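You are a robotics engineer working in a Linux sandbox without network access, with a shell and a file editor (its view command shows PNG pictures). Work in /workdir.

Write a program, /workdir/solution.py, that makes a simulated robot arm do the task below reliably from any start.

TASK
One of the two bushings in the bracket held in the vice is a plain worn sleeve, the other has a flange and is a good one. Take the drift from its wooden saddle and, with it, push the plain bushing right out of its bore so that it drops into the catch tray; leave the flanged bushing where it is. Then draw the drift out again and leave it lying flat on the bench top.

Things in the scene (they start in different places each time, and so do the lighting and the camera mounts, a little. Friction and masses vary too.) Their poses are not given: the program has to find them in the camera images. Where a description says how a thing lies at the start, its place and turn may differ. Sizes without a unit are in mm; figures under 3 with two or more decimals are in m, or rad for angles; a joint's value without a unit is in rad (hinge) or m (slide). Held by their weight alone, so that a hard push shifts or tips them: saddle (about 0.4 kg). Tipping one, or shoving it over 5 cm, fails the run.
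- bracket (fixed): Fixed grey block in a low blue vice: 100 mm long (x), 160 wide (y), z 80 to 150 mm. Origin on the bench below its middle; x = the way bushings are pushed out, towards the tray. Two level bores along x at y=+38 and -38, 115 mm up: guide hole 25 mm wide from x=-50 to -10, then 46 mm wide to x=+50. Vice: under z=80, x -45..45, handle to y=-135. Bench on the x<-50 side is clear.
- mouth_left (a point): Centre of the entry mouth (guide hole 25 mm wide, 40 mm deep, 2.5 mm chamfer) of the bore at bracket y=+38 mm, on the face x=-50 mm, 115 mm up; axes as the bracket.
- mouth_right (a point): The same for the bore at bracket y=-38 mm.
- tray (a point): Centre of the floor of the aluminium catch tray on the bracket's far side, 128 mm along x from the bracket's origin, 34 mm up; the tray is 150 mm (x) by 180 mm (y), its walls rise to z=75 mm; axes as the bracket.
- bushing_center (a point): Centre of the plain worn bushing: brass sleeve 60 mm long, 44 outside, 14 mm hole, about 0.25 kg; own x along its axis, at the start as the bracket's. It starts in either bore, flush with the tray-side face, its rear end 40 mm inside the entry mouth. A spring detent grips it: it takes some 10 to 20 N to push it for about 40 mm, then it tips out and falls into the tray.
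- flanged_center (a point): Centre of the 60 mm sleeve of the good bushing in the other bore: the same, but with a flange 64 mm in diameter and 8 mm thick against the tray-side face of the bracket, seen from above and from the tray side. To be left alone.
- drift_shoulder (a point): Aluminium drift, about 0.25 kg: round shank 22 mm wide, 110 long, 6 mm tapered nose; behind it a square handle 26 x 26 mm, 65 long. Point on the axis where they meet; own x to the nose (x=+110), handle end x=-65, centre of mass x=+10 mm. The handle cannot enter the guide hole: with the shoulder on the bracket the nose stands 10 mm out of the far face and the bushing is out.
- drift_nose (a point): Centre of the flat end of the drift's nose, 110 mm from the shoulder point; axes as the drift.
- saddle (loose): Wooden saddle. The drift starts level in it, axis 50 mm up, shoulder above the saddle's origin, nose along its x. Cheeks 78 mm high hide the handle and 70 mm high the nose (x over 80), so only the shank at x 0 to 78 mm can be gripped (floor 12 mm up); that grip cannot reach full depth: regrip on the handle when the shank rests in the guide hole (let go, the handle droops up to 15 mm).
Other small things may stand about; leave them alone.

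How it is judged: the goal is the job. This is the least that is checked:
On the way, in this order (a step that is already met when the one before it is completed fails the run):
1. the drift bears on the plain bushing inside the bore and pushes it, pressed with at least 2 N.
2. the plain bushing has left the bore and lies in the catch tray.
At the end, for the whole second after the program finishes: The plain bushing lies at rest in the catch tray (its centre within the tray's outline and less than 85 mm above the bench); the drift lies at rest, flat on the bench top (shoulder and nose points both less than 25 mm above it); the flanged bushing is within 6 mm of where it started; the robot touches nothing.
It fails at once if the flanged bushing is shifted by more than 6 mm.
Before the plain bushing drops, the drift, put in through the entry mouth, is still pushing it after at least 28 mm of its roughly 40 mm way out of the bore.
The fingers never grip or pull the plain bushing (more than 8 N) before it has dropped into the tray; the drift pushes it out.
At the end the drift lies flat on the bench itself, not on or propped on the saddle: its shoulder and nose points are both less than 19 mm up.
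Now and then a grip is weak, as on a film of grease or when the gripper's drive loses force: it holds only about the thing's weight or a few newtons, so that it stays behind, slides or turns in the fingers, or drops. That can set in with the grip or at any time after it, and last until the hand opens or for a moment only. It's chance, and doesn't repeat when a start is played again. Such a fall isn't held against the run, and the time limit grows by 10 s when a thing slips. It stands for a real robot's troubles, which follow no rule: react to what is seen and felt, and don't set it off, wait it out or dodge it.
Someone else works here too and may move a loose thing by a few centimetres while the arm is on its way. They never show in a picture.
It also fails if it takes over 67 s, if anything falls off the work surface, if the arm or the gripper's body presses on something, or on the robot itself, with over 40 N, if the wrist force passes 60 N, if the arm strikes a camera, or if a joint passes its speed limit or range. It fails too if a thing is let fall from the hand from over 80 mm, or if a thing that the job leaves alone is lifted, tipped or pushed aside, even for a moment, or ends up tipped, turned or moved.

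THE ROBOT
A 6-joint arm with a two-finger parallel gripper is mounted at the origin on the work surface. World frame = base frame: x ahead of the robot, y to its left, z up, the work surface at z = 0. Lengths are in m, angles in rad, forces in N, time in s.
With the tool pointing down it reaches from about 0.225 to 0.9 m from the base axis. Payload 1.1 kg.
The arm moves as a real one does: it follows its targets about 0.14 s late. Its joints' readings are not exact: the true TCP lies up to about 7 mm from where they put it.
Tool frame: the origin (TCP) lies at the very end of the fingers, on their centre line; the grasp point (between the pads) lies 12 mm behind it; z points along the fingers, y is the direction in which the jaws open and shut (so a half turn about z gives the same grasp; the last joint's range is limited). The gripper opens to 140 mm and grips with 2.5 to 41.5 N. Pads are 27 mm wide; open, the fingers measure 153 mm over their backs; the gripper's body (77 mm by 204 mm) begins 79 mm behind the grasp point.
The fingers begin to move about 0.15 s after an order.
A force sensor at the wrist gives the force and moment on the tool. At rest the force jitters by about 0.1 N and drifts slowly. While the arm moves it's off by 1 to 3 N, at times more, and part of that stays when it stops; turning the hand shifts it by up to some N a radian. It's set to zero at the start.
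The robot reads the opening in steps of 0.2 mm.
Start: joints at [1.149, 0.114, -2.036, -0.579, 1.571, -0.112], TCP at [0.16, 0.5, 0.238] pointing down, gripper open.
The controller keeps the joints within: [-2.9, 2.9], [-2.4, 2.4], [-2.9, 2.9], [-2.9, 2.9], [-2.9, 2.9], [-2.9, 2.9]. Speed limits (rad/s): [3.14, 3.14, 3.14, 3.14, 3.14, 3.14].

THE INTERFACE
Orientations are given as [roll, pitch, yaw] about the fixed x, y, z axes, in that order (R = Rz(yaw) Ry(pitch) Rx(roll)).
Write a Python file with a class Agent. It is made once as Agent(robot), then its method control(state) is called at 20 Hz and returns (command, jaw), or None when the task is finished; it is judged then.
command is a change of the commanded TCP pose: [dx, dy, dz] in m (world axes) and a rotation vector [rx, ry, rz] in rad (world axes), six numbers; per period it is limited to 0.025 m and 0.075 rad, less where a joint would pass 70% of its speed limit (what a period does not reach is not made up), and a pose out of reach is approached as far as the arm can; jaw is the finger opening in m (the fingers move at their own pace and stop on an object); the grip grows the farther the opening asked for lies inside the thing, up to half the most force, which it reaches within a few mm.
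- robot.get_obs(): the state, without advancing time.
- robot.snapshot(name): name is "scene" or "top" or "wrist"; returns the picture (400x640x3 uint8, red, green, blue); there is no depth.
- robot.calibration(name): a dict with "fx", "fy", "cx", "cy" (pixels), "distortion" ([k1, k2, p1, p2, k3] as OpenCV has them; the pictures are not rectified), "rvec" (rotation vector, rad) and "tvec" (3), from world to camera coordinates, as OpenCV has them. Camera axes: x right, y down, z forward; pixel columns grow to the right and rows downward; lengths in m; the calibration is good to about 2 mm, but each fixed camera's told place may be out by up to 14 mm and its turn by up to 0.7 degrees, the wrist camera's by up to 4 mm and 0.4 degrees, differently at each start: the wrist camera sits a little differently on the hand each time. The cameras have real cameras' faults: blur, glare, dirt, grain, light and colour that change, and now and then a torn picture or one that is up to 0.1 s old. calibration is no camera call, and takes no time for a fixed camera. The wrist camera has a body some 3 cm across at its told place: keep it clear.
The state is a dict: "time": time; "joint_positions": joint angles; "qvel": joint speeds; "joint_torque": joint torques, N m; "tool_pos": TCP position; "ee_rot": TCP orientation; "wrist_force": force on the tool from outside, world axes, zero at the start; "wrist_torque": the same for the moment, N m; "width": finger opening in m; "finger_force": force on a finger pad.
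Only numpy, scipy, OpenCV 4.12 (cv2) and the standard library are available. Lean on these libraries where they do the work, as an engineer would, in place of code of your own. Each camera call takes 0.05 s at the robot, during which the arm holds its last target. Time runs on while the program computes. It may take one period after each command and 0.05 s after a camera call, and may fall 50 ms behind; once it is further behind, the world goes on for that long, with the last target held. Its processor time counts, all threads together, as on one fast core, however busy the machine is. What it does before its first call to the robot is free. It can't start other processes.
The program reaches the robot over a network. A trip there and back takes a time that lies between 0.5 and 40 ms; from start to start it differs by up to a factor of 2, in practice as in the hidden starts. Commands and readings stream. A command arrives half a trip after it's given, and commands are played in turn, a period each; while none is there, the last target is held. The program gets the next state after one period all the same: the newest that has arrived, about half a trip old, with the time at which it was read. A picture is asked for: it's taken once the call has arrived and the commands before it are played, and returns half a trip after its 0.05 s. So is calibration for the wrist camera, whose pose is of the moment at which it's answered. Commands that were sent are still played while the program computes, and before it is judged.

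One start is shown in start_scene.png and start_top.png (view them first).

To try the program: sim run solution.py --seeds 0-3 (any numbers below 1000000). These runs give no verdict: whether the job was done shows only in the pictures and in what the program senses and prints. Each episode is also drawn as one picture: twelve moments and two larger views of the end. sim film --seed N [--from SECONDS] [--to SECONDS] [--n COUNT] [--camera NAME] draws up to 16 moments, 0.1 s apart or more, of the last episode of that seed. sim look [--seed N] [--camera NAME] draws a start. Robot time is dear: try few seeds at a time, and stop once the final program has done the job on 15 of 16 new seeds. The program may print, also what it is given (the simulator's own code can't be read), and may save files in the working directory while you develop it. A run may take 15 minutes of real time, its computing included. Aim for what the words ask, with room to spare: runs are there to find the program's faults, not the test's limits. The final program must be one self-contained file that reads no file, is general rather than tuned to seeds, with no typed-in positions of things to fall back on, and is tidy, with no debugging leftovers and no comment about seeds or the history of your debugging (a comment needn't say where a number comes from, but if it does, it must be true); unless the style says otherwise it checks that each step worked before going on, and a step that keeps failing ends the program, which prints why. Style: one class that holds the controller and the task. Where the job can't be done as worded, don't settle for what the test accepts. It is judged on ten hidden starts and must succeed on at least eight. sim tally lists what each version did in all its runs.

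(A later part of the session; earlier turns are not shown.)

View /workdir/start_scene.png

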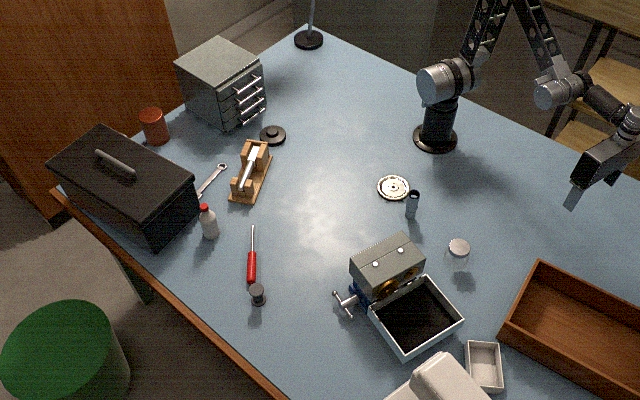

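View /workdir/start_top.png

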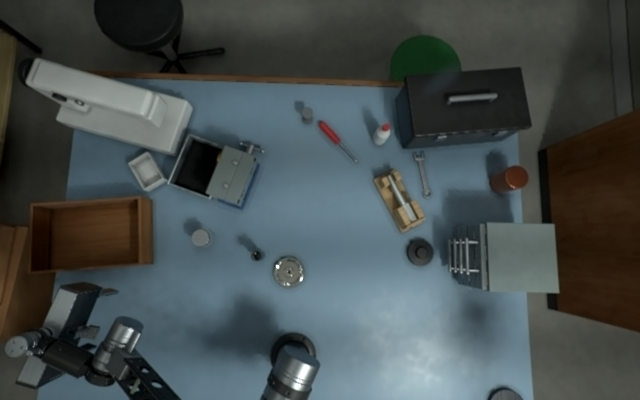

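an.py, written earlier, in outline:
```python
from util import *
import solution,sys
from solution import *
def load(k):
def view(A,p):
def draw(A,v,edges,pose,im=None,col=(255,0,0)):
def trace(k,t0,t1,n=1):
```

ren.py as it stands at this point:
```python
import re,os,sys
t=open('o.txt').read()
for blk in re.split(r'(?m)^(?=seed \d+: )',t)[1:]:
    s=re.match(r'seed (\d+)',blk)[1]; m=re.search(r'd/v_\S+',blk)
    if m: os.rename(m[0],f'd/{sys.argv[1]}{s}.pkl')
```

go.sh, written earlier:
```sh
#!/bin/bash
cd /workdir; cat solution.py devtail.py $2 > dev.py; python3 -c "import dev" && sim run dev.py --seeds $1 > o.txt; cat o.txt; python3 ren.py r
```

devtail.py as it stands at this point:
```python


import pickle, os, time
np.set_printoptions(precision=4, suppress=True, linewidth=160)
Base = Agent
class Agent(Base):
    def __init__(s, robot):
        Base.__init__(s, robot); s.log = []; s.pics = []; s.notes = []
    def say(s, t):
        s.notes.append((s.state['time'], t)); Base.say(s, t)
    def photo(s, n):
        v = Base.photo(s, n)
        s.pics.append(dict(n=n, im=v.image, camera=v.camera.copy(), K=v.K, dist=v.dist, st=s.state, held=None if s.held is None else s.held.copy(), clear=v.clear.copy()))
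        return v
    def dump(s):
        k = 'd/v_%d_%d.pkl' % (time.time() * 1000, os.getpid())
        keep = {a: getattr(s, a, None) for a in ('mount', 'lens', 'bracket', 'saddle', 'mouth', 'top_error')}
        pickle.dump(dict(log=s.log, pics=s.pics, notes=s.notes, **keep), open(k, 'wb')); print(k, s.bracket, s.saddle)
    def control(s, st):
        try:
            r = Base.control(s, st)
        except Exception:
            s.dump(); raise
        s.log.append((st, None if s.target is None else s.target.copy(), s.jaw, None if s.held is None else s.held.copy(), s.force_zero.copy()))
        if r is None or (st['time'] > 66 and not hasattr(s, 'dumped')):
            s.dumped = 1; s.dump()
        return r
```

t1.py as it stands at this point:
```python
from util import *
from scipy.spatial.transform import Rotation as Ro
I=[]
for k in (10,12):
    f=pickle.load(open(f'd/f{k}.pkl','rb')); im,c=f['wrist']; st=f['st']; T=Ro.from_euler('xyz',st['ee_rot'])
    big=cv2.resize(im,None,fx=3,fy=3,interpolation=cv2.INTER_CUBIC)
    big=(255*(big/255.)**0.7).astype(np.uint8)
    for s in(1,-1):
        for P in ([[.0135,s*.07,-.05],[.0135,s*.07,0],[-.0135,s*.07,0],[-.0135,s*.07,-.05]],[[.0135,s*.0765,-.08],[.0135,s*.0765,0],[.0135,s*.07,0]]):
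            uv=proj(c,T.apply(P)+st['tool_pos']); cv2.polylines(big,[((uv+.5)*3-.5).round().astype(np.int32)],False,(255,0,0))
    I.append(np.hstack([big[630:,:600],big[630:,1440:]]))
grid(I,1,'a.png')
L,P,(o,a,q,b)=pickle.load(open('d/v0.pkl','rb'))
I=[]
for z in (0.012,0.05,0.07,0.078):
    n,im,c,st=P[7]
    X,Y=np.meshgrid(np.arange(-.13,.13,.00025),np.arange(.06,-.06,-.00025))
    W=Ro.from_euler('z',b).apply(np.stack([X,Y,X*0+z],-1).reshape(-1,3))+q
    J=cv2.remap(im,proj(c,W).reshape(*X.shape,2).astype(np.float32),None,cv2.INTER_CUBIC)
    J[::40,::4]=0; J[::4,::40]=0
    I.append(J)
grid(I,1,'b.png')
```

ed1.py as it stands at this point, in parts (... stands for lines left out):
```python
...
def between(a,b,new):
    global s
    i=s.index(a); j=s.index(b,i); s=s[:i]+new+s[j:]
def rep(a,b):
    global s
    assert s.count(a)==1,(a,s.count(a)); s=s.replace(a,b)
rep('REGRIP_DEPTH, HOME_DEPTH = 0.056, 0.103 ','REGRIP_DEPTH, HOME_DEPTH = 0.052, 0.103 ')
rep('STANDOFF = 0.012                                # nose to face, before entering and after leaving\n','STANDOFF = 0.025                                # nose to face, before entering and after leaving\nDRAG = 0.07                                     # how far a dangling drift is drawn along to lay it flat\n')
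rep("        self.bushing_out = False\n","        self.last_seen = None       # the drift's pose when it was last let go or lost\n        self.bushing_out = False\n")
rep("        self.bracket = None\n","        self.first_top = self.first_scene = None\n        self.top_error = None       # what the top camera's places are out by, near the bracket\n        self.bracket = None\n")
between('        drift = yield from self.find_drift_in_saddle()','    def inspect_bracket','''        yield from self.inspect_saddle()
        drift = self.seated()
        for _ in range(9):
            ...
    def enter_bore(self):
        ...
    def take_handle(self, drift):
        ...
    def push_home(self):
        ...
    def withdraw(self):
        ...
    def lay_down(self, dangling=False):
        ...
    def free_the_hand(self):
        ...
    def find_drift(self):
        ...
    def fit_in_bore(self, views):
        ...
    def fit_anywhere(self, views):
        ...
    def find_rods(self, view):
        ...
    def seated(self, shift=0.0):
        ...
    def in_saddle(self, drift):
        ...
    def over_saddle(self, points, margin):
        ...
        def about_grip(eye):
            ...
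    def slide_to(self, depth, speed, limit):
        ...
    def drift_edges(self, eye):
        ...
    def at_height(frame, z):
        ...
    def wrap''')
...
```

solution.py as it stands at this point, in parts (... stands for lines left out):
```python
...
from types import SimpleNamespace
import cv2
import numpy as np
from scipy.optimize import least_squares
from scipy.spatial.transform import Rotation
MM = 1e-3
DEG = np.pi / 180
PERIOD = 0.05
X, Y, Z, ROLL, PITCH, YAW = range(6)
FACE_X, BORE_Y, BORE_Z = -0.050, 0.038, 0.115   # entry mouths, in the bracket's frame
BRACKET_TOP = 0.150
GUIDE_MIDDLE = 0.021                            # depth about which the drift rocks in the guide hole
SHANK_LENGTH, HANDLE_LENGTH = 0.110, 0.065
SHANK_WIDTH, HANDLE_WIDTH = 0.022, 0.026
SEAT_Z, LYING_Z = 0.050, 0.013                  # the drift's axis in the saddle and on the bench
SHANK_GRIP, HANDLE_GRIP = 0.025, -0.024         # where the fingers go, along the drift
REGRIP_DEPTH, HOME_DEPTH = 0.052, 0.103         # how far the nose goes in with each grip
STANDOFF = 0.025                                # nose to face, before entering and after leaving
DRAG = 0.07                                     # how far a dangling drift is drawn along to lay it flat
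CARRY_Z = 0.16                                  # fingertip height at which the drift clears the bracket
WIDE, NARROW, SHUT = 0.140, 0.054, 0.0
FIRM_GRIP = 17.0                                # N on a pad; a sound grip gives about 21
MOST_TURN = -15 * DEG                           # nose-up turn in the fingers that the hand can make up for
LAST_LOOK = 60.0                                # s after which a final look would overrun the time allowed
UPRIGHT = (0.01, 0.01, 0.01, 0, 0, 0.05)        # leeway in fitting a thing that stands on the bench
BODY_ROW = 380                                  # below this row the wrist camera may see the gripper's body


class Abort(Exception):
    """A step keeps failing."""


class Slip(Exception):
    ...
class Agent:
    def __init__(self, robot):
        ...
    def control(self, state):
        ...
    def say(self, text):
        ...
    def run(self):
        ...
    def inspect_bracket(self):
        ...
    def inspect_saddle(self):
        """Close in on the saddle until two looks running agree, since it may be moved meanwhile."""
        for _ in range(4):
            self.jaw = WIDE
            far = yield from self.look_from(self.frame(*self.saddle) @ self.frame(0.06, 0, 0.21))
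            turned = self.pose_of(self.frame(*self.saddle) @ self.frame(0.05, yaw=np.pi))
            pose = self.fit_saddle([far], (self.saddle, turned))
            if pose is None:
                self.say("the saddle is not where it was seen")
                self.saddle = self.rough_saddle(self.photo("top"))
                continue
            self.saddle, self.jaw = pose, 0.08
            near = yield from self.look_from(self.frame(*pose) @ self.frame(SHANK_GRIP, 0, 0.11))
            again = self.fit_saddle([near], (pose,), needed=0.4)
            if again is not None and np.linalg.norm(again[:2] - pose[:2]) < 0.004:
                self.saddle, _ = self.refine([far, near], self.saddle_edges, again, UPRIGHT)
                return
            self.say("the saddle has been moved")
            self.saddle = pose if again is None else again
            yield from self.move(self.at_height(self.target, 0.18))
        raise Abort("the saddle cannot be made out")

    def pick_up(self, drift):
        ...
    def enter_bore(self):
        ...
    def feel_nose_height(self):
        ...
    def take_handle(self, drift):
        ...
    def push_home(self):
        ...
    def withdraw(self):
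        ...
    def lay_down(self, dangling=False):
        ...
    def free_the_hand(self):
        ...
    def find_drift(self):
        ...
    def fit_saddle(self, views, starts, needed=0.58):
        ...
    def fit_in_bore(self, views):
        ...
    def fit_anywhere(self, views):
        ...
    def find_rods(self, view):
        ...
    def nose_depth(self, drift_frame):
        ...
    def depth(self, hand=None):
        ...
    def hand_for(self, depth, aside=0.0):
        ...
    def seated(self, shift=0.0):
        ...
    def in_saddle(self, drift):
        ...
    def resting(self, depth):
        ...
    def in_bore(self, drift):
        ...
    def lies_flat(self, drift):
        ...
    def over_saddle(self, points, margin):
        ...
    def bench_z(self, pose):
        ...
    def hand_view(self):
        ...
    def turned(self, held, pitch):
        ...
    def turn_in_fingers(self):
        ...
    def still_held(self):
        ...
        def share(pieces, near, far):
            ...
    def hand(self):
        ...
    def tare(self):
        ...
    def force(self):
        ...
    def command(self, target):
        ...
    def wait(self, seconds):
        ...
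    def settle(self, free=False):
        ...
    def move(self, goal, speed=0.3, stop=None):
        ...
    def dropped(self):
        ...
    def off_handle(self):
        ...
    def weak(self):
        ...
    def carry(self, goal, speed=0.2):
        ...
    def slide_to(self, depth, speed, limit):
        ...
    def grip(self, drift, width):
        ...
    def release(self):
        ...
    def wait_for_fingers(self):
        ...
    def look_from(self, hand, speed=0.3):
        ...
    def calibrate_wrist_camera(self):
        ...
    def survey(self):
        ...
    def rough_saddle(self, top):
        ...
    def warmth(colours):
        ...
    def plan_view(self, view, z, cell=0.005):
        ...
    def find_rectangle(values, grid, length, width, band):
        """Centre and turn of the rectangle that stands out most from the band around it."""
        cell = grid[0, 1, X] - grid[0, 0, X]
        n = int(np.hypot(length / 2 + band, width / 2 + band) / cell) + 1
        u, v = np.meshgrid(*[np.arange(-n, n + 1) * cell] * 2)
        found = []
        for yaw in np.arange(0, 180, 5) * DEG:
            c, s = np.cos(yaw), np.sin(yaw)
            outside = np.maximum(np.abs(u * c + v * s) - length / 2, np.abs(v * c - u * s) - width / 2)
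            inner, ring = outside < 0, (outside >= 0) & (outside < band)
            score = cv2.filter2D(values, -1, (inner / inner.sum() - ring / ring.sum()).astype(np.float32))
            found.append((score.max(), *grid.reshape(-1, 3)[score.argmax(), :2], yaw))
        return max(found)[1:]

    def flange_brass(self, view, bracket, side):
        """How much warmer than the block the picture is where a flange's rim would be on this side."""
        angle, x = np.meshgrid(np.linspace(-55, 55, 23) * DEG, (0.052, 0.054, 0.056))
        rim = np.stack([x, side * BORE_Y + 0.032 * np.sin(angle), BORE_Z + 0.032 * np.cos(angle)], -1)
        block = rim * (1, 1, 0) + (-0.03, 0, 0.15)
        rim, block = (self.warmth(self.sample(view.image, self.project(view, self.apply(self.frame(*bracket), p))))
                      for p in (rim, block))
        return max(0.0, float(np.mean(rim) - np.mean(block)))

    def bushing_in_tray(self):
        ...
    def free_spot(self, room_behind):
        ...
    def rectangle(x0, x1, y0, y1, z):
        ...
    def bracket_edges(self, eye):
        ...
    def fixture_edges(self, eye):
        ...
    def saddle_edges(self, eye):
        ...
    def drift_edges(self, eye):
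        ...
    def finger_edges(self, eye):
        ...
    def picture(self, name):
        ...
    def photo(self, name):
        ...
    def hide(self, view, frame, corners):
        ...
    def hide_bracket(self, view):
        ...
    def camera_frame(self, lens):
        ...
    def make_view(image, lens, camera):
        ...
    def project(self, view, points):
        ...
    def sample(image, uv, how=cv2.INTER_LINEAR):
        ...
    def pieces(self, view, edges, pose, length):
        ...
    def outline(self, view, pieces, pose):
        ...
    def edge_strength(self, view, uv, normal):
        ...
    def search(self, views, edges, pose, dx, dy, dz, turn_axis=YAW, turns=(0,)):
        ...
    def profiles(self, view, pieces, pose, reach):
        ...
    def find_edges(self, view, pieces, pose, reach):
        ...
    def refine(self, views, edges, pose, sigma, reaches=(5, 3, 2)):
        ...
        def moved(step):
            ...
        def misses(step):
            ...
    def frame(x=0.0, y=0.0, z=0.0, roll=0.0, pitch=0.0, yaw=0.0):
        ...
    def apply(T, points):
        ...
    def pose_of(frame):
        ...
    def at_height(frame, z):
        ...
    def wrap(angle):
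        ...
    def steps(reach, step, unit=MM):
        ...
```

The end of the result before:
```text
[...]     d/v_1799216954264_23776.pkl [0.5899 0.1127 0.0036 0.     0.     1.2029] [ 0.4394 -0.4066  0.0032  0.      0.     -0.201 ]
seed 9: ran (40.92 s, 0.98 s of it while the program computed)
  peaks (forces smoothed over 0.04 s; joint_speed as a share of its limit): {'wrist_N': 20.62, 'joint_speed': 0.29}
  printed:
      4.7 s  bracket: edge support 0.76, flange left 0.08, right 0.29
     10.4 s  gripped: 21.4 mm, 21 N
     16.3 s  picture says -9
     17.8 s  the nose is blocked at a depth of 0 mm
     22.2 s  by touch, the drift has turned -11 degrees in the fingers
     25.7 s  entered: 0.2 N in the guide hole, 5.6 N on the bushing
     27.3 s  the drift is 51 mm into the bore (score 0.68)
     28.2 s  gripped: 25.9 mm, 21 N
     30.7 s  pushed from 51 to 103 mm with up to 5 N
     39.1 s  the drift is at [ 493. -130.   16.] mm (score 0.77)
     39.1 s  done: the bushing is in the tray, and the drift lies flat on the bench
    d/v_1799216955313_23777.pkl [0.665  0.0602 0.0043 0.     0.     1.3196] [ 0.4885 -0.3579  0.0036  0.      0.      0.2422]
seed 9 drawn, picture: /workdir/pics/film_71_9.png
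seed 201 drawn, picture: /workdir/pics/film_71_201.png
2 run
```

```bash
cd /workdir; md5sum solution.py; python3 -m pyflakes solution.py 2>&1 | head; sim run solution.py --seeds 300-303 | tee final2.txt
```

```text
b082a9f07f95462832651402b3cdb302  solution.py
seed 300: ran (39.2 s, 1.55 s of it while the program computed)
  peaks (forces smoothed over 0.04 s; joint_speed as a share of its limit): {'wrist_N': 20.32, 'joint_speed': 0.39}
  printed:
      4.3 s  bracket: edge support 0.87, flange left 0.10, right 0.23
      9.9 s  gripped: 21.4 mm, 21 N
     10.8 s  trouble: the drift fell from the fingers
     13.9 s  the drift is at [ 530. -297.   52.] mm (score 0.70)
     17.7 s  gripped: 21.6 mm, 21 N
     24.1 s  entered: 0.3 N in the guide hole, 5.2 N on the bushing
     25.7 s  the drift is 51 mm into the bore (score 0.72)
     26.6 s  gripped: 25.9 mm, 21 N
     29.1 s  pushed from 52 to 104 mm with up to 5 N
     37.4 s  the drift is at [ 362. -190.   15.] mm (score 0.69)
     37.4 s  done: the bushing is in the tray, and the drift lies flat on the bench
seed 301: ran (24.7 s, 1.43 s of it while the program computed)
  peaks (forces smoothed over 0.04 s; joint_speed as a share of its limit): {'wrist_N': 1.11, 'joint_speed': 0.53}
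  printed:
      4.5 s  bracket: edge support 0.91, flange left 0.28, right 0.03
      8.1 s  the saddle has been moved
     11.2 s  the saddle has been moved
     17.0 s  the saddle has been moved
     22.7 s  the saddle has been moved
     23.4 s  giving up: the saddle cannot be made out
seed 302: ran (32.61 s, 1.08 s of it while the program computed)
  peaks (forces smoothed over 0.04 s; joint_speed as a share of its limit): {'wrist_N': 5.44, 'joint_speed': 0.34}
  printed:
      4.0 s  bracket: edge support 0.94, flange left 0.04, right 0.31
     10.2 s  gripped: 21.4 mm, 21 N
     17.5 s  entered: 0.3 N in the guide hole, 4.5 N on the bushing
     19.1 s  the drift is 51 mm into the bore (score 0.69)
     20.0 s  gripped: 26.9 mm, 20 N
     22.5 s  pushed from 53 to 104 mm with up to 5 N
     30.7 s  the drift is at [462.   1.  16.] mm (score 0.76)
     30.7 s  done: the bushing is in the tray, and the drift lies flat on the bench
seed 303: ran (31.77 s, 0.97 s of it while the program computed)
  peaks (forces smoothed over 0.04 s; joint_speed as a share of its limit): {'wrist_N': 7.87, 'joint_speed': 0.42}
  printed:
      4.3 s  bracket: edge support 0.80, flange left 0.31, right 0.05
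      9.8 s  gripped: 21.4 mm, 21 N
     16.4 s  entered: 0.2 N in the guide hole, 5.8 N on the bushing
     18.1 s  the drift is 51 mm into the bore (score 0.61)
     19.0 s  gripped: 26.9 mm, 20 N
     21.5 s  pushed from 52 to 104 mm with up to 7 N
     29.9 s  the drift is at [ 375. -132.   17.] mm (score 0.67)
     29.9 s  done: the bushing is in the tray, and the drift lies flat on the bench
seed 300 drawn, picture: /workdir/pics/film_75_300.png
seed 301 drawn, picture: /workdir/pics/film_75_301.png
seed 302 drawn, picture: /workdir/pics/film_75_302.png
seed 303 drawn, picture: /workdir/pics/film_75_303.png
4 run
```

```bash
cd /workdir; ./go.sh 301; cat > t12.py <<'E'
from an import *
A,D=load(301); I=[]
for p in D['pics']:
    im=p['im'].copy(); cv2.putText(im,'%s %.1f'%(p['n'],p['st']['time']),(3,15),0,.5,(255,255,0)); I.append(im)
    A.state=p['st']; print(p['n'],p['st']['time'],A.pose_of(A.hand())*U)
grid(I[:1]+I[4:],3,'p.png')
E
python3 t12.py
```

View /workdir/p.png

```text
seed 301: ran (21.79 s, 1.32 s of it while the program computed)
  peaks (forces smoothed over 0.04 s; joint_speed as a share of its limit): {'wrist_N': 1.12, 'joint_speed': 0.53}
  printed:
      4.5 s  bracket: edge support 0.90, flange left 0.28, right 0.03
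      8.1 s  the saddle has been moved
     11.3 s  the saddle has been moved
     17.1 s  the saddle has been moved
     19.9 s  the saddle has been moved
     20.5 s  giving up: the saddle cannot be made out
    d/v_1799217071473_10642.pkl [0.6345 0.0587 0.0045 0.     0.     1.1553] [ 0.4932  0.5394  0.015   0.      0.     -3.0554]
seed 301 drawn, picture: /workdir/pics/film_76_301.png
1 run
top 0.0 [159.7 499.3 237.7   0.    0.1  72.3]
scene 0.0 [159.7 499.3 237.7   0.    0.1  72.3]
wrist 3.3667 [636.6  71.9 281.   -0.   -0.1  68. ]
wrist 4.5083 [639.6  51.4 204.2   0.   -0.   66.2]
wrist 6.7417 [419.9 497.4 209.8   0.    0.    4.9]
wrist 8.05 [407.4 531.9 110.    0.    0.    3.4]
wrist 9.85 [486.8 533.  228.6  -0.    0.    5.1]
wrist 11.275 [383.4 531.8 129.8   0.1  -0.1   4.8]
wrist 12.9583 [457.  533.  239.1  -0.1   0.1   5.5]
wrist 17.0667 [ 352.2  530.1  138.1    0.    -0.  -174.8]
wrist 18.6083 [ 366.2  529.5  231.1    0.1   -0.  -175. ]
wrist 19.9333 [ 397.7  534.2  133.3   -0.1    0.1 -176. ]
```

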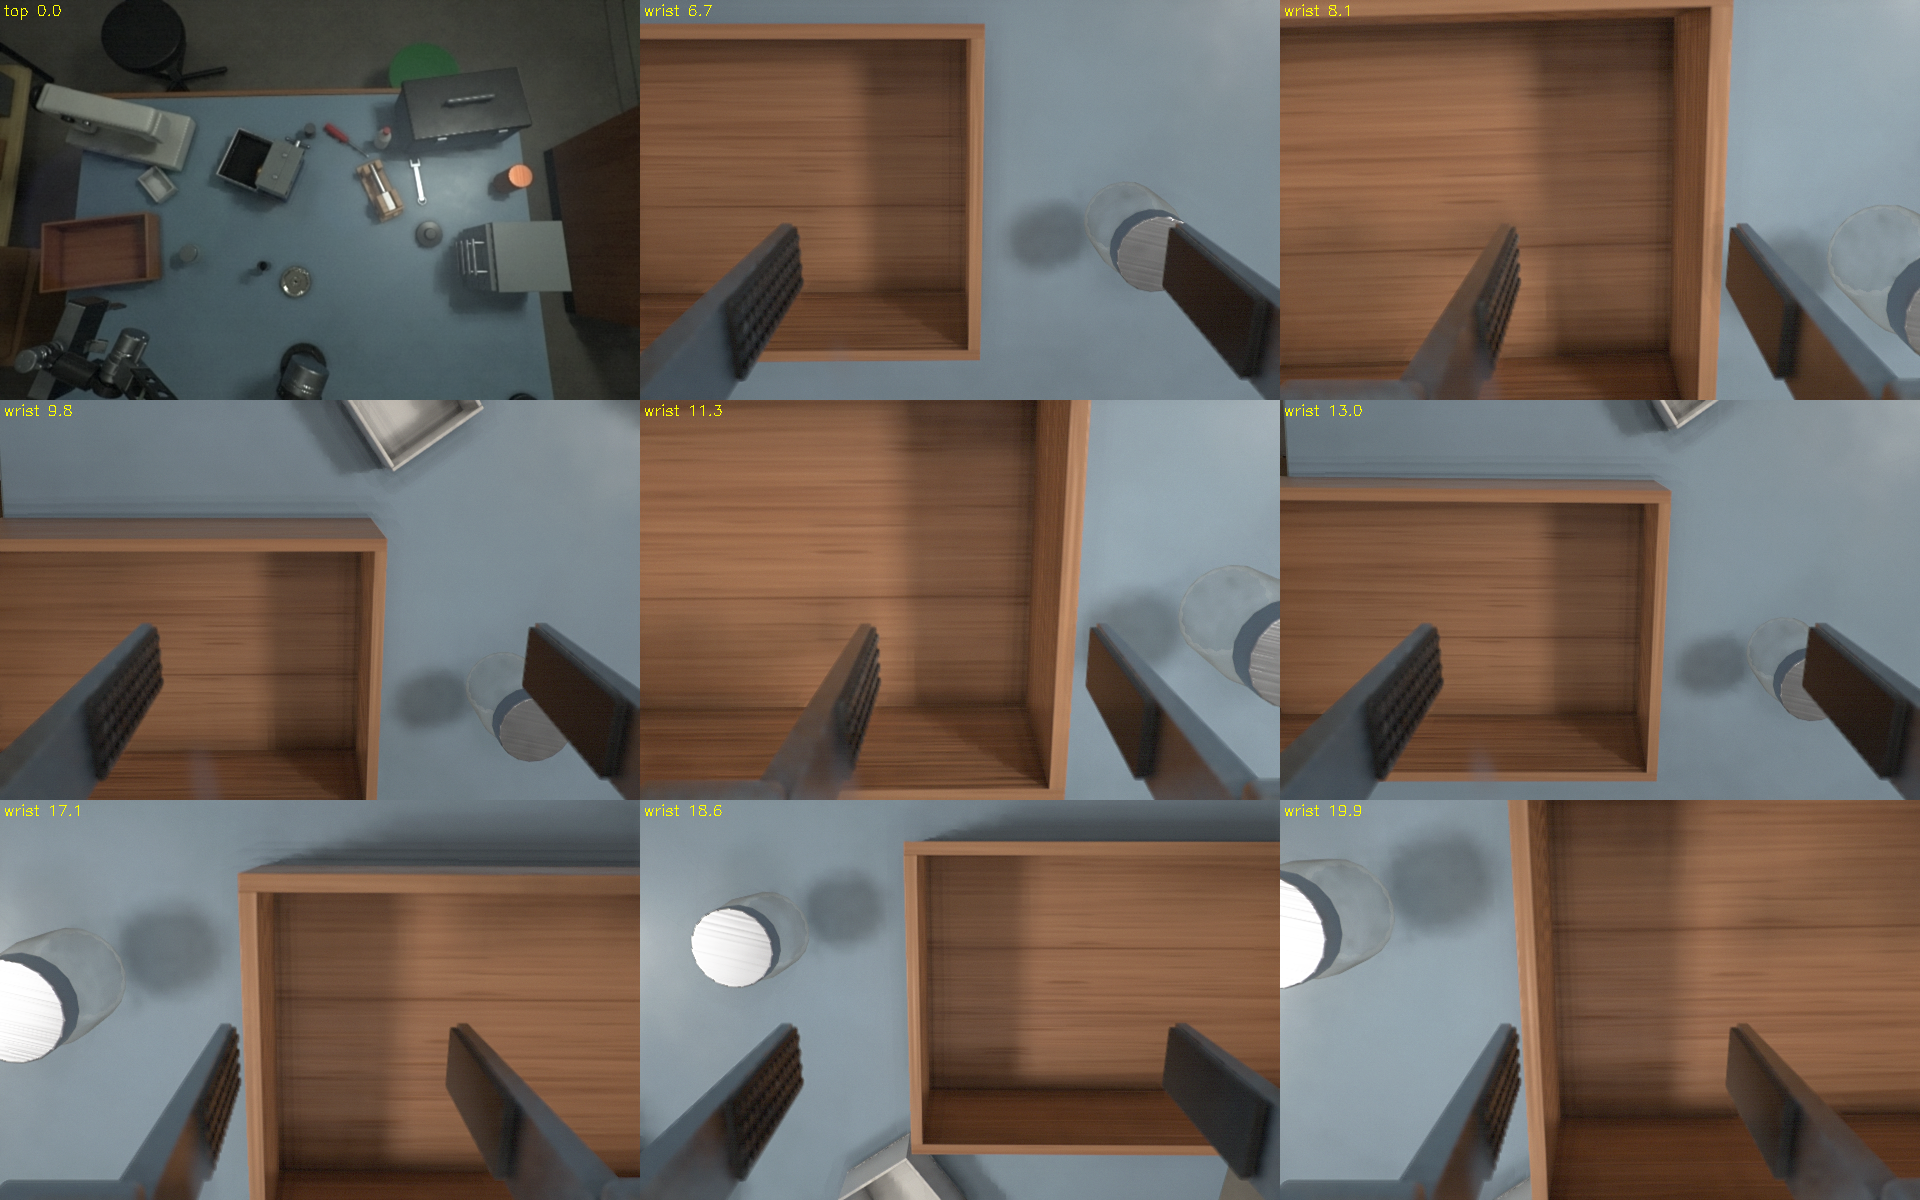

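```bash
cd /workdir; python3 -c "
import pickle
D=pickle.load(open('d/f0.pkl','rb')); print(type(D), D.keys() if hasattr(D,'keys') else len(D)); 
for k,v in (D.items() if hasattr(D,'items') else enumerate(D)): print(k,type(v), str(v)[:100].replace('\n',' '))"; cat > t13.py <<'E'
from an import *
import glob,time
def scores(values, grid, length, width, band, mode):
    cell = grid[0, 1, X] - grid[0, 0, X]
    n = int(np.hypot(length / 2 + band, width / 2 + band) / cell) + 1
    u, v = np.meshgrid(*[np.arange(-n, n + 1) * cell] * 2)
    S=[]
    mean=lambda m: cv2.filter2D(values,-1,(m/m.sum()).astype(np.float32))
    for yaw in np.arange(0, 180, 5) * DEG:
        c, s = np.cos(yaw), np.sin(yaw); a,b=u*c+v*s,v*c-u*s
        outside = np.maximum(np.abs(a) - length / 2, np.abs(b) - width / 2)
        inner, ring = outside < 0, (outside >= 0) & (outside < band)
        if mode==0: S.append(mean(inner)-mean(ring))
        elif mode==1: S.append(mean(inner)-np.max([mean(ring&m) for m in (b>width/2,b<-width/2)],0))
        else: S.append(mean(inner)-np.max([mean(ring&m) for m in (b>width/2,b<-width/2,a>length/2,a<-length/2)],0))
    return np.max(S,0)
def two(S,grid,r=0.15):
    p=grid.reshape(-1,3)[S.argmax()]; far=np.linalg.norm(grid-p,axis=2)>r; q=grid.reshape(-1,3)[(S*far).argmax()]
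    return '%.3f(%4.0f %4.0f) %.3f(%4.0f %4.0f)'%(S.max(),*p[:2]*1e3,(S*far).max(),*q[:2]*1e3)
for k in list(range(19))+[102,103,200,201,203,301]:
    A,D=load(k); top=view(A,D['pics'][0])
    plan, grid = A.plan_view(top, 0.04); w = A.warmth(plan); w=np.clip(w - np.median(w), 0, 0.25)
    t=time.time(); o=[two(scores(w,grid,.21,.085,.025,m),grid) for m in (0,2)]
    plan, grid = A.plan_view(top, 0.06); w=-np.log(plan.mean(2)+10)
    o+=[two(scores(w,grid,.125,.17,.015,m),grid) for m in (0,2)]
    print('%3d'%k,' | '.join(o),'%.2f'%(time.time()-t))
E
python3 t13.py
```

```text
<class 'dict'> dict_keys(['top', 'scene', 'wrist', 'st'])
top <class 'tuple'> (array([[[ 44,  47,  46],         [ 45,  48,  47],         [ 45,  48,  47],         ...,         [ 6
scene <class 'tuple'> (array([[[141,  98,  65],         [147, 101,  67],         [141,  88,  54],         ...,         [18
wrist <class 'tuple'> (array([[[187, 212, 224],         [185, 211, 224],         [185, 211, 224],         ...,         [18
st <class 'dict'> {'time': 0.0, 'joint_positions': array([ 1.14899807,  0.11381616, -2.0369755 , -0.57776099,  1.57080
  0 0.193( 375 -205) 0.123( 485  595) | 0.184( 375 -205) 0.065( 775 -190) | 0.924( 660  325) 0.471( 385  480) | 0.803( 660  325) 0.304( 415  485) 0.93
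  1 0.184( 450 -230) 0.149( 945 -240) | 0.176( 455 -230) 0.072( 945 -155) | 0.956( 550  235) 0.382( 350 -450) | 0.884( 555  235) 0.320( 930  460) 0.98
  2 0.167( 545 -370) 0.116( 325  575) | 0.154( 545 -375) 0.056( 285  -15) | 1.394( 580  290) 0.490( 435  490) | 1.265( 580  285) 0.348( 745  360) 1.05
  3 0.184( 500 -305) 0.118( 315  565) | 0.174( 500 -305) 0.058( 280   25) | 1.084( 685  185) 0.390( 460  595) | 0.911( 685  180) 0.324( 380 -420) 1.07
  4 0.175( 635 -170) 0.158( 945 -260) | 0.158( 640 -165) 0.081( 945 -265) | 1.327( 690  215) 0.422( 935  525) | 1.219( 690  215) 0.322( 940  475) 0.99
  5 0.186( 555 -275) 0.114( 945 -260) | 0.180( 555 -275) 0.057( 945 -250) | 0.797( 630  265) 0.414( 945  590) | 0.707( 630  265) 0.254( 410  480) 1.05
  6 0.185( 500 -225) 0.122( 385  510) | 0.175( 500 -225) 0.071( 770 -215) | 1.255( 555  290) 0.363( 795 -600) | 1.206( 555  290) 0.286( 465 -420) 1.05
  7 0.193( 410 -295) 0.123( 390  515) | 0.187( 410 -295) 0.054( 285   55) | 1.272( 590  270) 0.454( 440  595) | 1.155( 590  270) 0.312( 440  595) 1.02
  8 0.177( 475 -345) 0.117( 395  510) | 0.159( 480 -345) 0.073( 715 -190) | 1.566( 575  350) 0.462( 405 -485) | 1.472( 580  350) 0.321( 405 -505) 0.96
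  9 0.171( 515 -340) 0.127( 485  595) | 0.162( 515 -340) 0.052( 415  595) | 0.867( 715  200) 0.357( 390  490) | 0.799( 710  200) 0.239( 370 -340) 0.96
 10 0.182( 525 -265) 0.115( 475  595) | 0.177( 525 -265) 0.053( 235   35) | 1.094( 735  155) 0.398( 945 -600) | 1.062( 735  150) 0.312( 350 -465) 0.99
 11 0.115( 570 -285) 0.100( 945 -205) | 0.110( 575 -285) 0.051( 945 -175) | 0.515( 645  295) 0.273( 765 -390) | 0.322( 665  295) 0.173( 450 -385) 1.07
 12 0.170( 545 -280) 0.124( 475  595) | 0.162( 545 -280) 0.064( 570  475) | 1.363( 625  240) 0.464( 360 -440) | 1.154( 625  240) 0.267( 335 -445) 1.02
 13 0.185( 545 -215) 0.101( 335  595) | 0.178( 545 -215) 0.058( 400  590) | 0.616( 705  285) 0.344( 400 -465) | 0.525( 710  285) 0.322( 410 -465) 1.09
 14 0.157( 480 -390) 0.133( 460  595) | 0.150( 480 -390) 0.053( 550  465) | 0.844( 680  225) 0.393( 335 -345) | 0.631( 680  230) 0.338( 340 -345) 1.08
 15 0.165( 450 -275) 0.126( 470  595) | 0.157( 455 -275) 0.053( 260   30) | 1.051( 660  260) 0.403( 715 -585) | 0.849( 660  265) 0.309( 735 -590) 1.01
 16 0.179( 500 -255) 0.124( 945  -30) | 0.174( 495 -260) 0.063( 945  595) | 1.216( 640  170) 0.396( 380 -485) | 1.077( 640  170) 0.292( 365 -485) 1.03
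 17 0.181( 470 -305) 0.152( 945 -250) | 0.169( 470 -305) 0.075( 945  385) | 1.090( 685  120) 0.441( 360  500) | 1.009( 690  120) 0.278( 420  495) 1.08
 18 0.171( 450 -370) 0.126( 475  595) | 0.164( 450 -370) 0.047( 395  585) | 1.076( 655  215) 0.517( 535 -595) | 1.029( 655  215) 0.430( 525 -600) 1.04
102 0.153( 540 -235) 0.134( 480  595) | 0.147( 540 -235) 0.051( 250   35) | 1.002( 640  230) 0.256( 325  595) | 0.738( 640  230) 0.168( 720  595) 1.03
103 0.183( 445 -220) 0.143( 325  595) | 0.167( 440 -220) 0.064( 405  590) | 1.141( 620  275) 0.385( 345  555) | 1.106( 615  275) 0.263( 945  500) 1.05
200 0.164( 555 -320) 0.125( 385  510) | 0.151( 560 -320) 0.070( 735 -185) | 1.161( 630  230) 0.494( 945  595) | 1.046( 635  230) 0.380( 940  505) 1.07
201 0.176( 455 -390) 0.125( 470  590) | 0.165( 450 -390) 0.055( 720 -195) | 1.343( 635  250) 0.333( 775 -365) | 1.321( 635  250) 0.213( 310 -560) 1.04
203 0.177( 440 -365) 0.139( 315  595) | 0.168( 445 -365) 0.062( 585  265) | 1.289( 595  260) 0.357( 780 -375) | 1.099( 600  260) 0.280( 265 -300) 1.00
301 0.120( 385  495) 0.117( 575 -285) | 0.110( 580 -285) 0.068( 945  595) | 0.931( 685  170) 0.348( 945  595) | 0.706( 685  170) 0.226( 940  480) 1.07
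```

```bash
cd /workdir; cat > probe4.py <<'E'
import pickle,os,time,numpy as np
class Agent:
    def __init__(s,robot): s.r=robot
    def control(s,st):
        D={n:(np.median([s.r.snapshot(n) for _ in range(3)],0).astype(np.uint8),s.r.calibration(n)) for n in ('top',)}
        k='d/v_%d_%d.pkl'%(time.time()*1000,os.getpid()); pickle.dump(D,open(k,'wb')); print(k)
E
sim run probe4.py --seeds 400-423 > o.txt; python3 ren.py f; tail -2 o.txt
cat > t14.py <<'E'
exec(open('t13.py').read().split('for k in list')[0])
A=Agent(None); I=[]
def cands(values, grid, length, width, band):
    cell = grid[0, 1, X] - grid[0, 0, X]
    n = int(np.hypot(length / 2 + band, width / 2 + band) / cell) + 1
    u, v = np.meshgrid(*[np.arange(-n, n + 1) * cell] * 2); S=[]
    mean=lambda m: cv2.filter2D(values,-1,(m/m.sum()).astype(np.float32))
    yaws=np.arange(0, 180, 5) * DEG
    for yaw in yaws:
        c, s = np.cos(yaw), np.sin(yaw); a,b=u*c+v*s,v*c-u*s
        outside = np.maximum(np.abs(a) - length / 2, np.abs(b) - width / 2)
        inner, ring = outside < 0, (outside >= 0) & (outside < band)
        S.append(mean(inner)-np.max([mean(ring&m) for m in (b>width/2,b<-width/2,a>length/2,a<-length/2)],0))
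    Y_=yaws[np.argmax(S,0)]; S=np.max(S,0)*(np.linalg.norm(grid,axis=2)<0.9); out=[]
    for _ in range(3):
        i=np.unravel_index(S.argmax(),S.shape); out.append((S[i],*grid[i][:2],Y_[i])); S=S*(np.linalg.norm(grid-grid[i],axis=2)>0.15)
    return out
for k in [11,301]+list(range(400,424)):
    if k==301: B,D=load(k); top=view(B,D['pics'][0])
    else:
        im,c=pickle.load(open(f'd/f{k}.pkl','rb'))['top']; top=A.make_view(im,c,A.camera_frame(c))
    plan, grid_ = A.plan_view(top, 0.04); w = A.warmth(plan); w=np.clip(w - np.median(w), 0, 0.25); o=[]; im=top.image.copy()
    for j,(s,x,y,yaw) in enumerate(cands(w,grid_,.21,.085,.025)):
        q,e=max((A.search([top],A.saddle_edges,A.pose_of(A.frame(x,y,yaw=a)@A.frame(-0.025)),A.steps(20,2.5),A.steps(10,2.5),[0],YAW,A.steps(6,3,DEG)) for a in (yaw,yaw+np.pi)),key=lambda f:f[1])
        o.append('%.3f e%.2f y%4.0f'%(s,e,A.wrap(q[5])/DEG))
        if j==0: im=draw(A,top,A.saddle_edges,q,im)
    plan, grid_ = A.plan_view(top, 0.06); o.append('')
    for j,(s,x,y,yaw) in enumerate(cands(-np.log(plan.mean(2)+10),grid_,.125,.17,.015)):
        q,e=max((A.search([top],A.fixture_edges,A.pose_of(A.frame(x,y,yaw=a)@A.frame(-0.135)),A.steps(30,2.5),A.steps(20,2.5),[0],YAW,A.steps(6,2,DEG)) for a in (yaw,yaw+np.pi)),key=lambda f:f[1])
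        o.append('%.2f e%.2f y%4.0f'%(s,e,A.wrap(q[5])/DEG))
        if j==0: im=draw(A,top,A.fixture_edges,q,im,(0,255,0))
    print('%3d'%k,' | '.join(o)); I.append(im[80:290,160:480])
grid(I,6,'p.png')
E
python3 t14.py
```

View /workdir/p.png

```text
    d/v_1799217192240_16218.pkl
24 run
 11 0.126 e0.40 y  35 | 0.047 e0.03 y-124 | 0.030 e0.28 y  35 |  | 0.45 e0.47 y  51 | 0.19 e0.17 y -73 | 0.18 e0.26 y-174
301 0.110 e0.41 y  25 | 0.048 e0.13 y 176 | 0.039 e0.16 y  64 |  | 0.71 e0.61 y  67 | 0.12 e0.14 y 166 | 0.11 e0.24 y   6
400 0.155 e0.48 y  22 | 0.058 e0.14 y 174 | 0.051 e0.11 y-118 |  | 1.10 e0.73 y  57 | 0.29 e0.12 y 156 | 0.19 e0.43 y   6
401 0.124 e0.46 y  51 | 0.047 e0.19 y -84 | 0.044 e0.14 y   4 |  | 0.70 e0.63 y  79 | 0.11 e0.24 y  81 | 0.10 e0.17 y  83
402 0.177 e0.43 y  45 | 0.054 e0.11 y  84 | 0.054 e0.08 y-116 |  | 0.86 e0.61 y  60 | 0.32 e0.15 y  -3 | 0.23 e0.15 y-134
403 0.173 e0.48 y   7 | 0.053 e0.16 y   6 | 0.042 e0.15 y  31 |  | 0.87 e0.68 y  55 | 0.21 e0.11 y -39 | 0.21 e0.38 y   4
404 0.163 e0.53 y   7 | 0.049 e0.18 y  96 | 0.044 e0.10 y -14 |  | 0.69 e0.73 y  69 | 0.21 e0.11 y 123 | 0.17 e0.14 y -60
405 0.179 e0.37 y  42 | 0.058 e0.09 y 111 | 0.055 e0.12 y -32 |  | 1.12 e0.50 y  78 | 0.24 e0.16 y 174 | 0.16 e0.09 y  29
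406 0.184 e0.51 y   7 | 0.052 e0.12 y -16 | 0.035 e0.14 y 106 |  | 0.88 e0.63 y  66 | 0.29 e0.35 y   2 | 0.21 e0.16 y -67
407 0.171 e0.49 y  52 | 0.057 e0.14 y -45 | 0.052 e0.12 y 106 |  | 1.15 e0.68 y  68 | 0.34 e0.20 y  86 | 0.30 e0.36 y   4
408 0.159 e0.45 y  40 | 0.052 e0.14 y  90 | 0.047 e0.24 y  54 |  | 0.98 e0.63 y  53 | 0.23 e0.16 y  -6 | 0.22 e0.27 y   6
409 0.159 e0.47 y  14 | 0.069 e0.10 y  85 | 0.059 e0.17 y -79 |  | 1.13 e0.68 y  62 | 0.60 e0.27 y-172 | 0.18 e0.12 y-109
410 0.167 e0.55 y -10 | 0.052 e0.25 y  14 | 0.051 e0.15 y -60 |  | 0.41 e0.65 y  63 | 0.26 e0.17 y  96 | 0.20 e0.18 y  61
411 0.126 e0.50 y  -3 | 0.055 e0.15 y  77 | 0.053 e0.07 y-127 |  | 0.37 e0.53 y  75 | 0.15 e0.16 y 121 | 0.14 e0.22 y-178
412 0.170 e0.44 y  30 | 0.048 e0.05 y -37 | 0.047 e0.14 y  46 |  | 0.74 e0.67 y  55 | 0.20 e0.17 y  29 | 0.19 e0.19 y  74
413 0.129 e0.44 y   9 | 0.061 e0.34 y  44 | 0.061 e0.18 y -80 |  | 0.76 e0.70 y  52 | 0.18 e0.22 y-180 | 0.18 e0.24 y   2
414 0.155 e0.38 y  48 | 0.057 e0.21 y-104 | 0.054 e0.08 y -71 |  | 1.18 e0.62 y  69 | 0.40 e0.17 y  -2 | 0.36 e0.10 y 124
415 0.168 e0.49 y  22 | 0.068 e0.12 y  67 | 0.056 e0.18 y  26 |  | 1.20 e0.61 y  70 | 0.29 e0.18 y  74 | 0.25 e0.21 y 104
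416 0.167 e0.52 y  -8 | 0.057 e0.16 y  93 | 0.052 e0.22 y  49 |  | 1.10 e0.60 y  70 | 0.22 e0.15 y  56 | 0.22 e0.20 y-167
417 0.163 e0.46 y  10 | 0.061 e0.11 y -95 | 0.058 e0.06 y  34 |  | 0.76 e0.69 y  63 | 0.19 e0.15 y -66 | 0.16 e0.16 y  42
418 0.160 e0.45 y  35 | 0.055 e0.15 y   6 | 0.048 e0.34 y -16 |  | 1.21 e0.71 y  62 | 0.29 e0.14 y -61 | 0.25 e0.28 y  -4
419 0.115 e0.42 y  17 | 0.053 e0.09 y -48 | 0.049 e0.19 y   3 |  | 0.79 e0.59 y  57 | 0.37 e0.11 y  71 | 0.17 e0.10 y -41
420 0.181 e0.48 y  39 | 0.066 e0.22 y -96 | 0.059 e0.12 y -93 |  | 0.89 e0.67 y  63 | 0.30 e0.20 y 134 | 0.29 e0.31 y   4
421 0.193 e0.53 y  12 | 0.060 e0.11 y -84 | 0.057 e0.14 y -23 |  | 0.97 e0.68 y  78 | 0.26 e0.12 y -71 | 0.25 e0.16 y-157
422 0.146 e0.42 y   0 | 0.068 e0.14 y  87 | 0.061 e0.33 y  55 |  | 0.68 e0.60 y  58 | 0.23 e0.27 y  92 | 0.19 e0.15 y-121
423 0.129 e0.51 y  30 | 0.044 e0.12 y-117 | 0.043 e0.18 y-106 |  | 0.68 e0.56 y  66 | 0.18 e0.14 y  -6 | 0.13 e0.14 y  96
```

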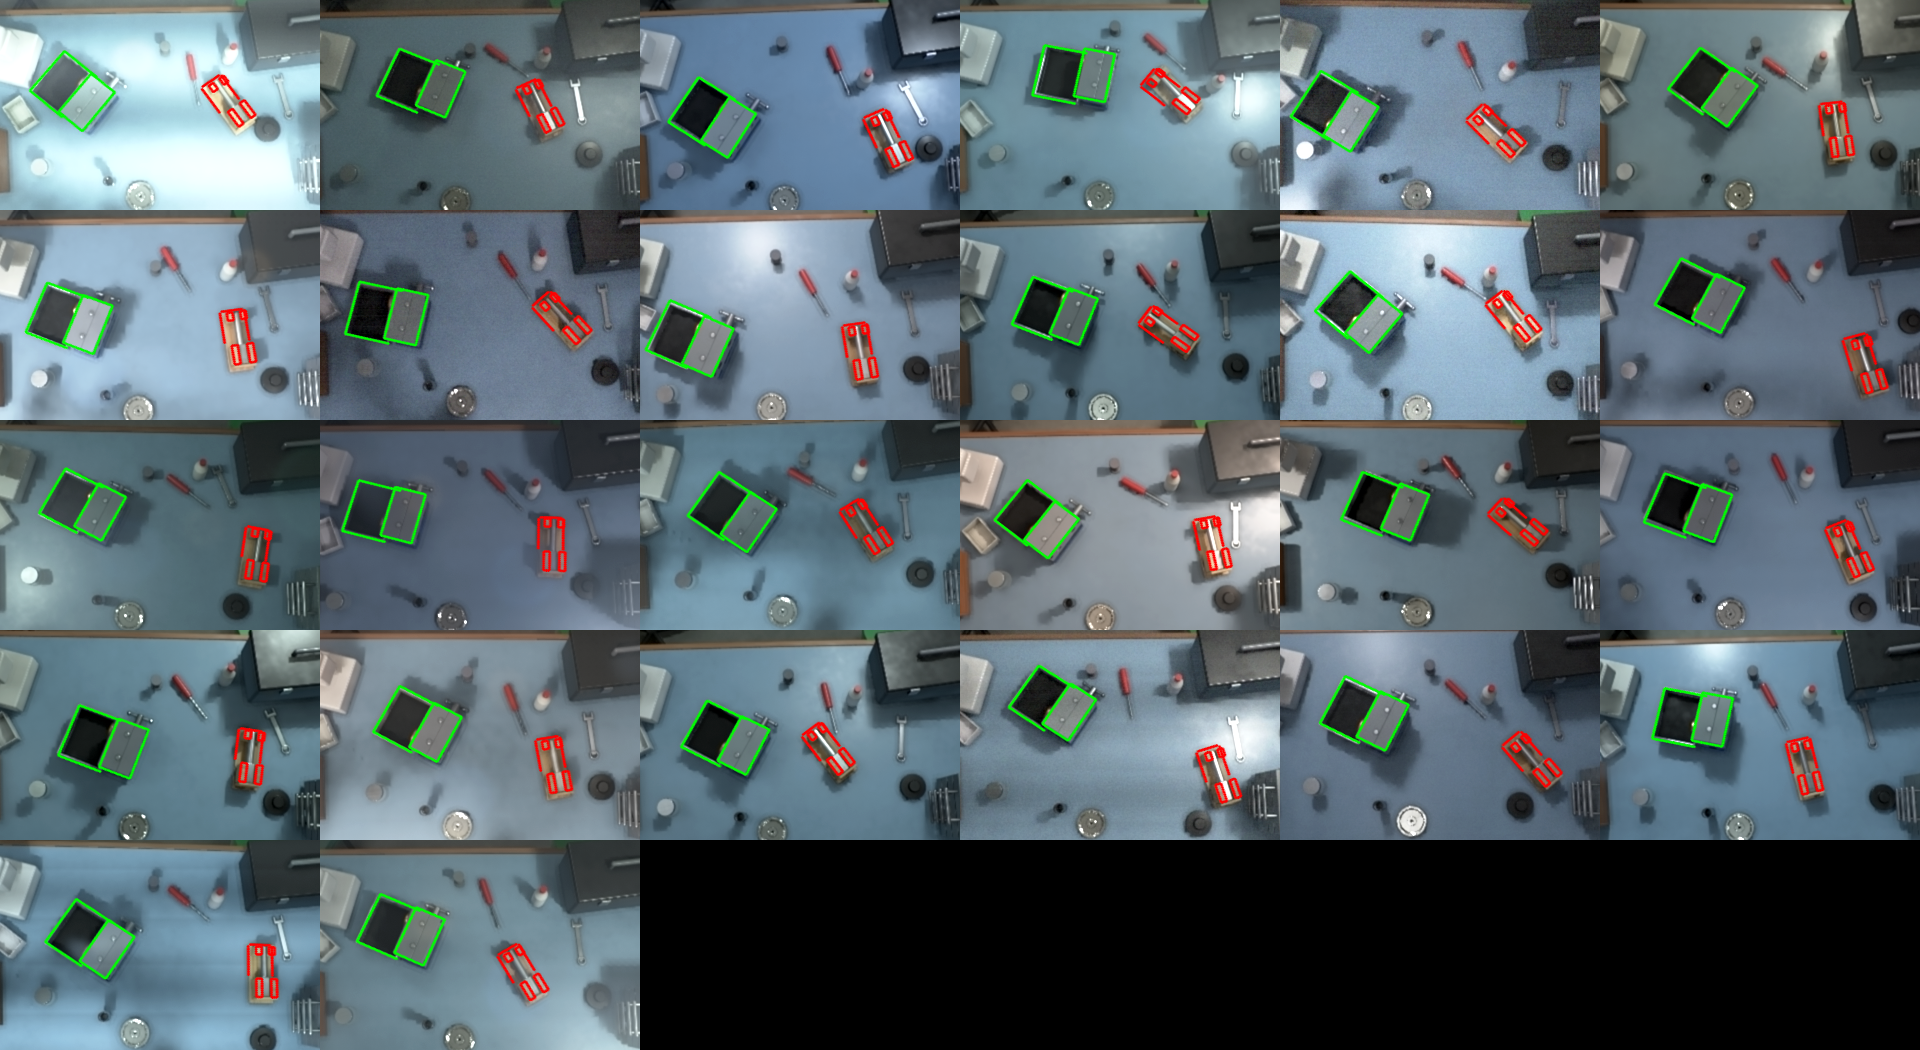

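```bash
cd /workdir; cat > ed13.py <<'E'
exec(open('ed1.py').read().split("rep('REGRIP")[0])
between('        """Centre and turn of the rectangle that stands out','    def flange_brass','''        """Centre and turn of the rectangle within reach that stands out most from a band along each of its sides."""
        cell = grid[0, 1, X] - grid[0, 0, X]
        n = int(np.hypot(length / 2 + band, width / 2 + band) / cell) + 1
        u, v = np.meshgrid(*[np.arange(-n, n + 1) * cell] * 2)
        within_reach = np.linalg.norm(grid, axis=2) < REACH
        found = []
        for yaw in np.arange(0, 180, 5) * DEG:
            along, across = u * np.cos(yaw) + v * np.sin(yaw), v * np.cos(yaw) - u * np.sin(yaw)
            beyond = np.array([along - length / 2, -along - length / 2, across - width / 2, -across - width / 2])
            regions = [beyond.max(0) < 0, *((beyond >= 0) & (beyond.max(0) < band))]
            inner, *sides = (cv2.filter2D(values, -1, (region / region.sum()).astype(np.float32)) for region in regions)
            score = (inner - np.max(sides, 0)) * within_reach
            found.append((score.max(), *grid.reshape(-1, 3)[score.argmax(), :2], yaw))
        return max(found)[1:]

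''')
rep("BODY_ROW = 380 ","REACH = 0.9\nBODY_ROW = 380 ")
rep('''                self.saddle = self.rough_saddle(self.photo("top"))
''','''                yield from self.move(self.frame(*self.bracket) @ self.frame(z=0.28))    # out of the top camera's way
                yield from self.settle(free=True)
                self.saddle = self.rough_saddle(self.photo("top"))
''')
open('solution.py','w').write(s)
E
python3 ed13.py; cat > t15.py <<'E'
from an import *
import time
for k in [11,301]+list(range(400,424))+list(range(20)):
    A=Agent(None)
    if k==301: B,D=load(k); top=view(B,D['pics'][0])
    else:
        im,c=pickle.load(open(f'd/f{k}.pkl','rb'))['top'][:2]; top=A.make_view(im,c,A.camera_frame(c))
    A.photo=lambda n: top; t=time.process_time(); A.survey()
    print(k,(A.bracket*U)[[0,1,5]],(A.saddle*U)[[0,1,5]],'%.2f'%(time.process_time()-t),end=' ;')
E
python3 t15.py; echo; md5sum solution.py; sim run solution.py --seeds 301 | tee final3.txt
```

```text
11 [558.8 184.2  51. ] [ 554.5 -299.3   35. ] 0.82 ;301 [623.7  44.   67. ] [ 557.3 -295.6   25. ] 0.82 ;400 [512.1 181.   57. ] [ 447.3 -340.6   25. ] 0.81 ;401 [654.4  33.9  79. ] [ 602.3 -252.7   45. ] 0.86 ;402 [486.8 231.9  60. ] [ 452.3 -242.7   45. ] 0.85 ;403 [582.1  42.6  55. ] [ 465.4 -309.3   10. ] 0.88 ;404 [539.3 175.3  69. ] [ 480.4 -309.3   10. ] 0.83 ;405 [532.  167.8  78. ] [ 527.3 -347.7   45. ] 0.80 ;406 [463.2 197.9  66. ] [ 420.4 -284.3   10. ] 0.76 ;407 [574.4 100.9  68. ] [ 520.7 -235.5   55. ] 0.82 ;408 [536.6 146.4  53. ] [ 570.8 -331.1   40. ] 0.78 ;409 [570.6  72.9  62. ] [ 351.5 -408.6   20. ] 0.80 ;410 [604.5 136.   63. ] [ 445.4 -375.7  -10. ] 0.82 ;411 [586.3 176.4  75. ] [ 475. -305.    0.] 0.88 ;412 [544.4 119.   55. ] [ 503.3 -272.5   30. ] 0.78 ;413 [573.4 170.6  52. ] [ 505.9 -366.5   15. ] 0.80 ;414 [595.6  58.5  69. ] [ 562.3 -347.7   45. ] 0.84 ;415 [594.5  80.4  70. ] [ 467.3 -390.6   25. ] 0.83 ;416 [515.1  41.   70. ] [ 475.1 -362.8   -5. ] 0.78 ;417 [569.6  96.6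  63. ] [ 445.4 -299.3   10. ] 0.78 ;418 [551.2 105.3  62. ] [ 514.5 -189.3   35. ] 0.83 ;419 [638.5  83.1  57. ] [ 421.5 -423.6   20. ] 0.84 ;420 [587.3  92.1  63. ] [ 442.3 -407.7   45. ] 0.76 ;421 [605.7  99.2  78. ] [ 430.9 -206.5   15. ] 0.77 ;422 [532.7 120.2  58. ] [ 455. -400.    0.] 0.69 ;423 [606.9 139.8  66. ] [ 473.3 -207.5   30. ] 0.74 ;0 [572.8 206.3  51. ] [ 360.7 -225.5   55. ] 0.80 ;1 [526.6 102.7  82. ] [ 431.5 -238.6   20. ] 0.75 ;2 [502.4 168.7  54. ] [ 522.3 -385.6   25. ] 0.79 ;3 [631.8  55.7  70. ] [ 475. -305.    0.] 0.79 ;4 [601.4  97.1  52. ] [ 625.7 -185.5   55. ] 0.78 ;5 [560.6 140.4  58. ] [ 530.4 -279.3   10. ] 0.82 ;6 [493.4 164.3  63. ] [ 475.4 -229.3   10. ] 0.85 ;7 [512.3 150.3  60. ] [ 392.3 -312.7   45. ] 0.80 ;8 [546.2 217.   76. ] [ 455.4 -349.3   10. ] 0.81 ;9 [676.3  67.4  74. ] [ 490.9 -346.5   15. ] 0.80 ;10 [656.1  37.4  55. ] [ 500.4 -269.3   10. ] 0.80 ;11 [558.8 184.2  51. ] [ 554.5 -299.3   35. ] 0.81 ;12 [540.  122.4  57. ] [ 527.3 -297.7   45. ] 0.79 ;13 [633.8 158.8  58. ] [ 527.3 -232.7   45. ] 0.91 ;14 [609.  106.5  62. ] [ 457.3 -400.6   25. ] 0.85 ;15 [571.4 150.6  54. ] [ 431.5 -283.6   20. ] 0.66 ;16 [594.7  37.6  72. ] [ 473.3 -272.5   30. ] 0.69 ;17 [620.8   1.5  61. ] [ 448.3 -317.5   30. ] 0.75 ;18 [569.6  97.9  53. ] [ 425.1 -372.2    5. ] 0.78 ;19 [617.3 118.6  54. ] [ 405. -275.    0.] 0.82 ;
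74009a97d43bf4a1ee4bcf3668444952  solution.py
seed 301: ran (31.93 s, 1.57 s of it while the program computed)
  peaks (forces smoothed over 0.04 s; joint_speed as a share of its limit): {'wrist_N': 5.59, 'joint_speed': 0.3}
  printed:
      4.9 s  bracket: edge support 0.91, flange left 0.29, right 0.04
     10.4 s  gripped: 21.4 mm, 21 N
     16.7 s  entered: -0.0 N in the guide hole, 4.3 N on the bushing
     18.2 s  the drift is 51 mm into the bore (score 0.83)
     19.2 s  gripped: 25.9 mm, 21 N
     21.7 s  pushed from 51 to 103 mm with up to 6 N
     30.0 s  the drift is at [493. -91.  17.] mm (score 0.84)
     30.0 s  done: the bushing is in the tray, and the drift lies flat on the bench
seed 301 drawn, picture: /workdir/pics/film_101_301.png
1 run
```

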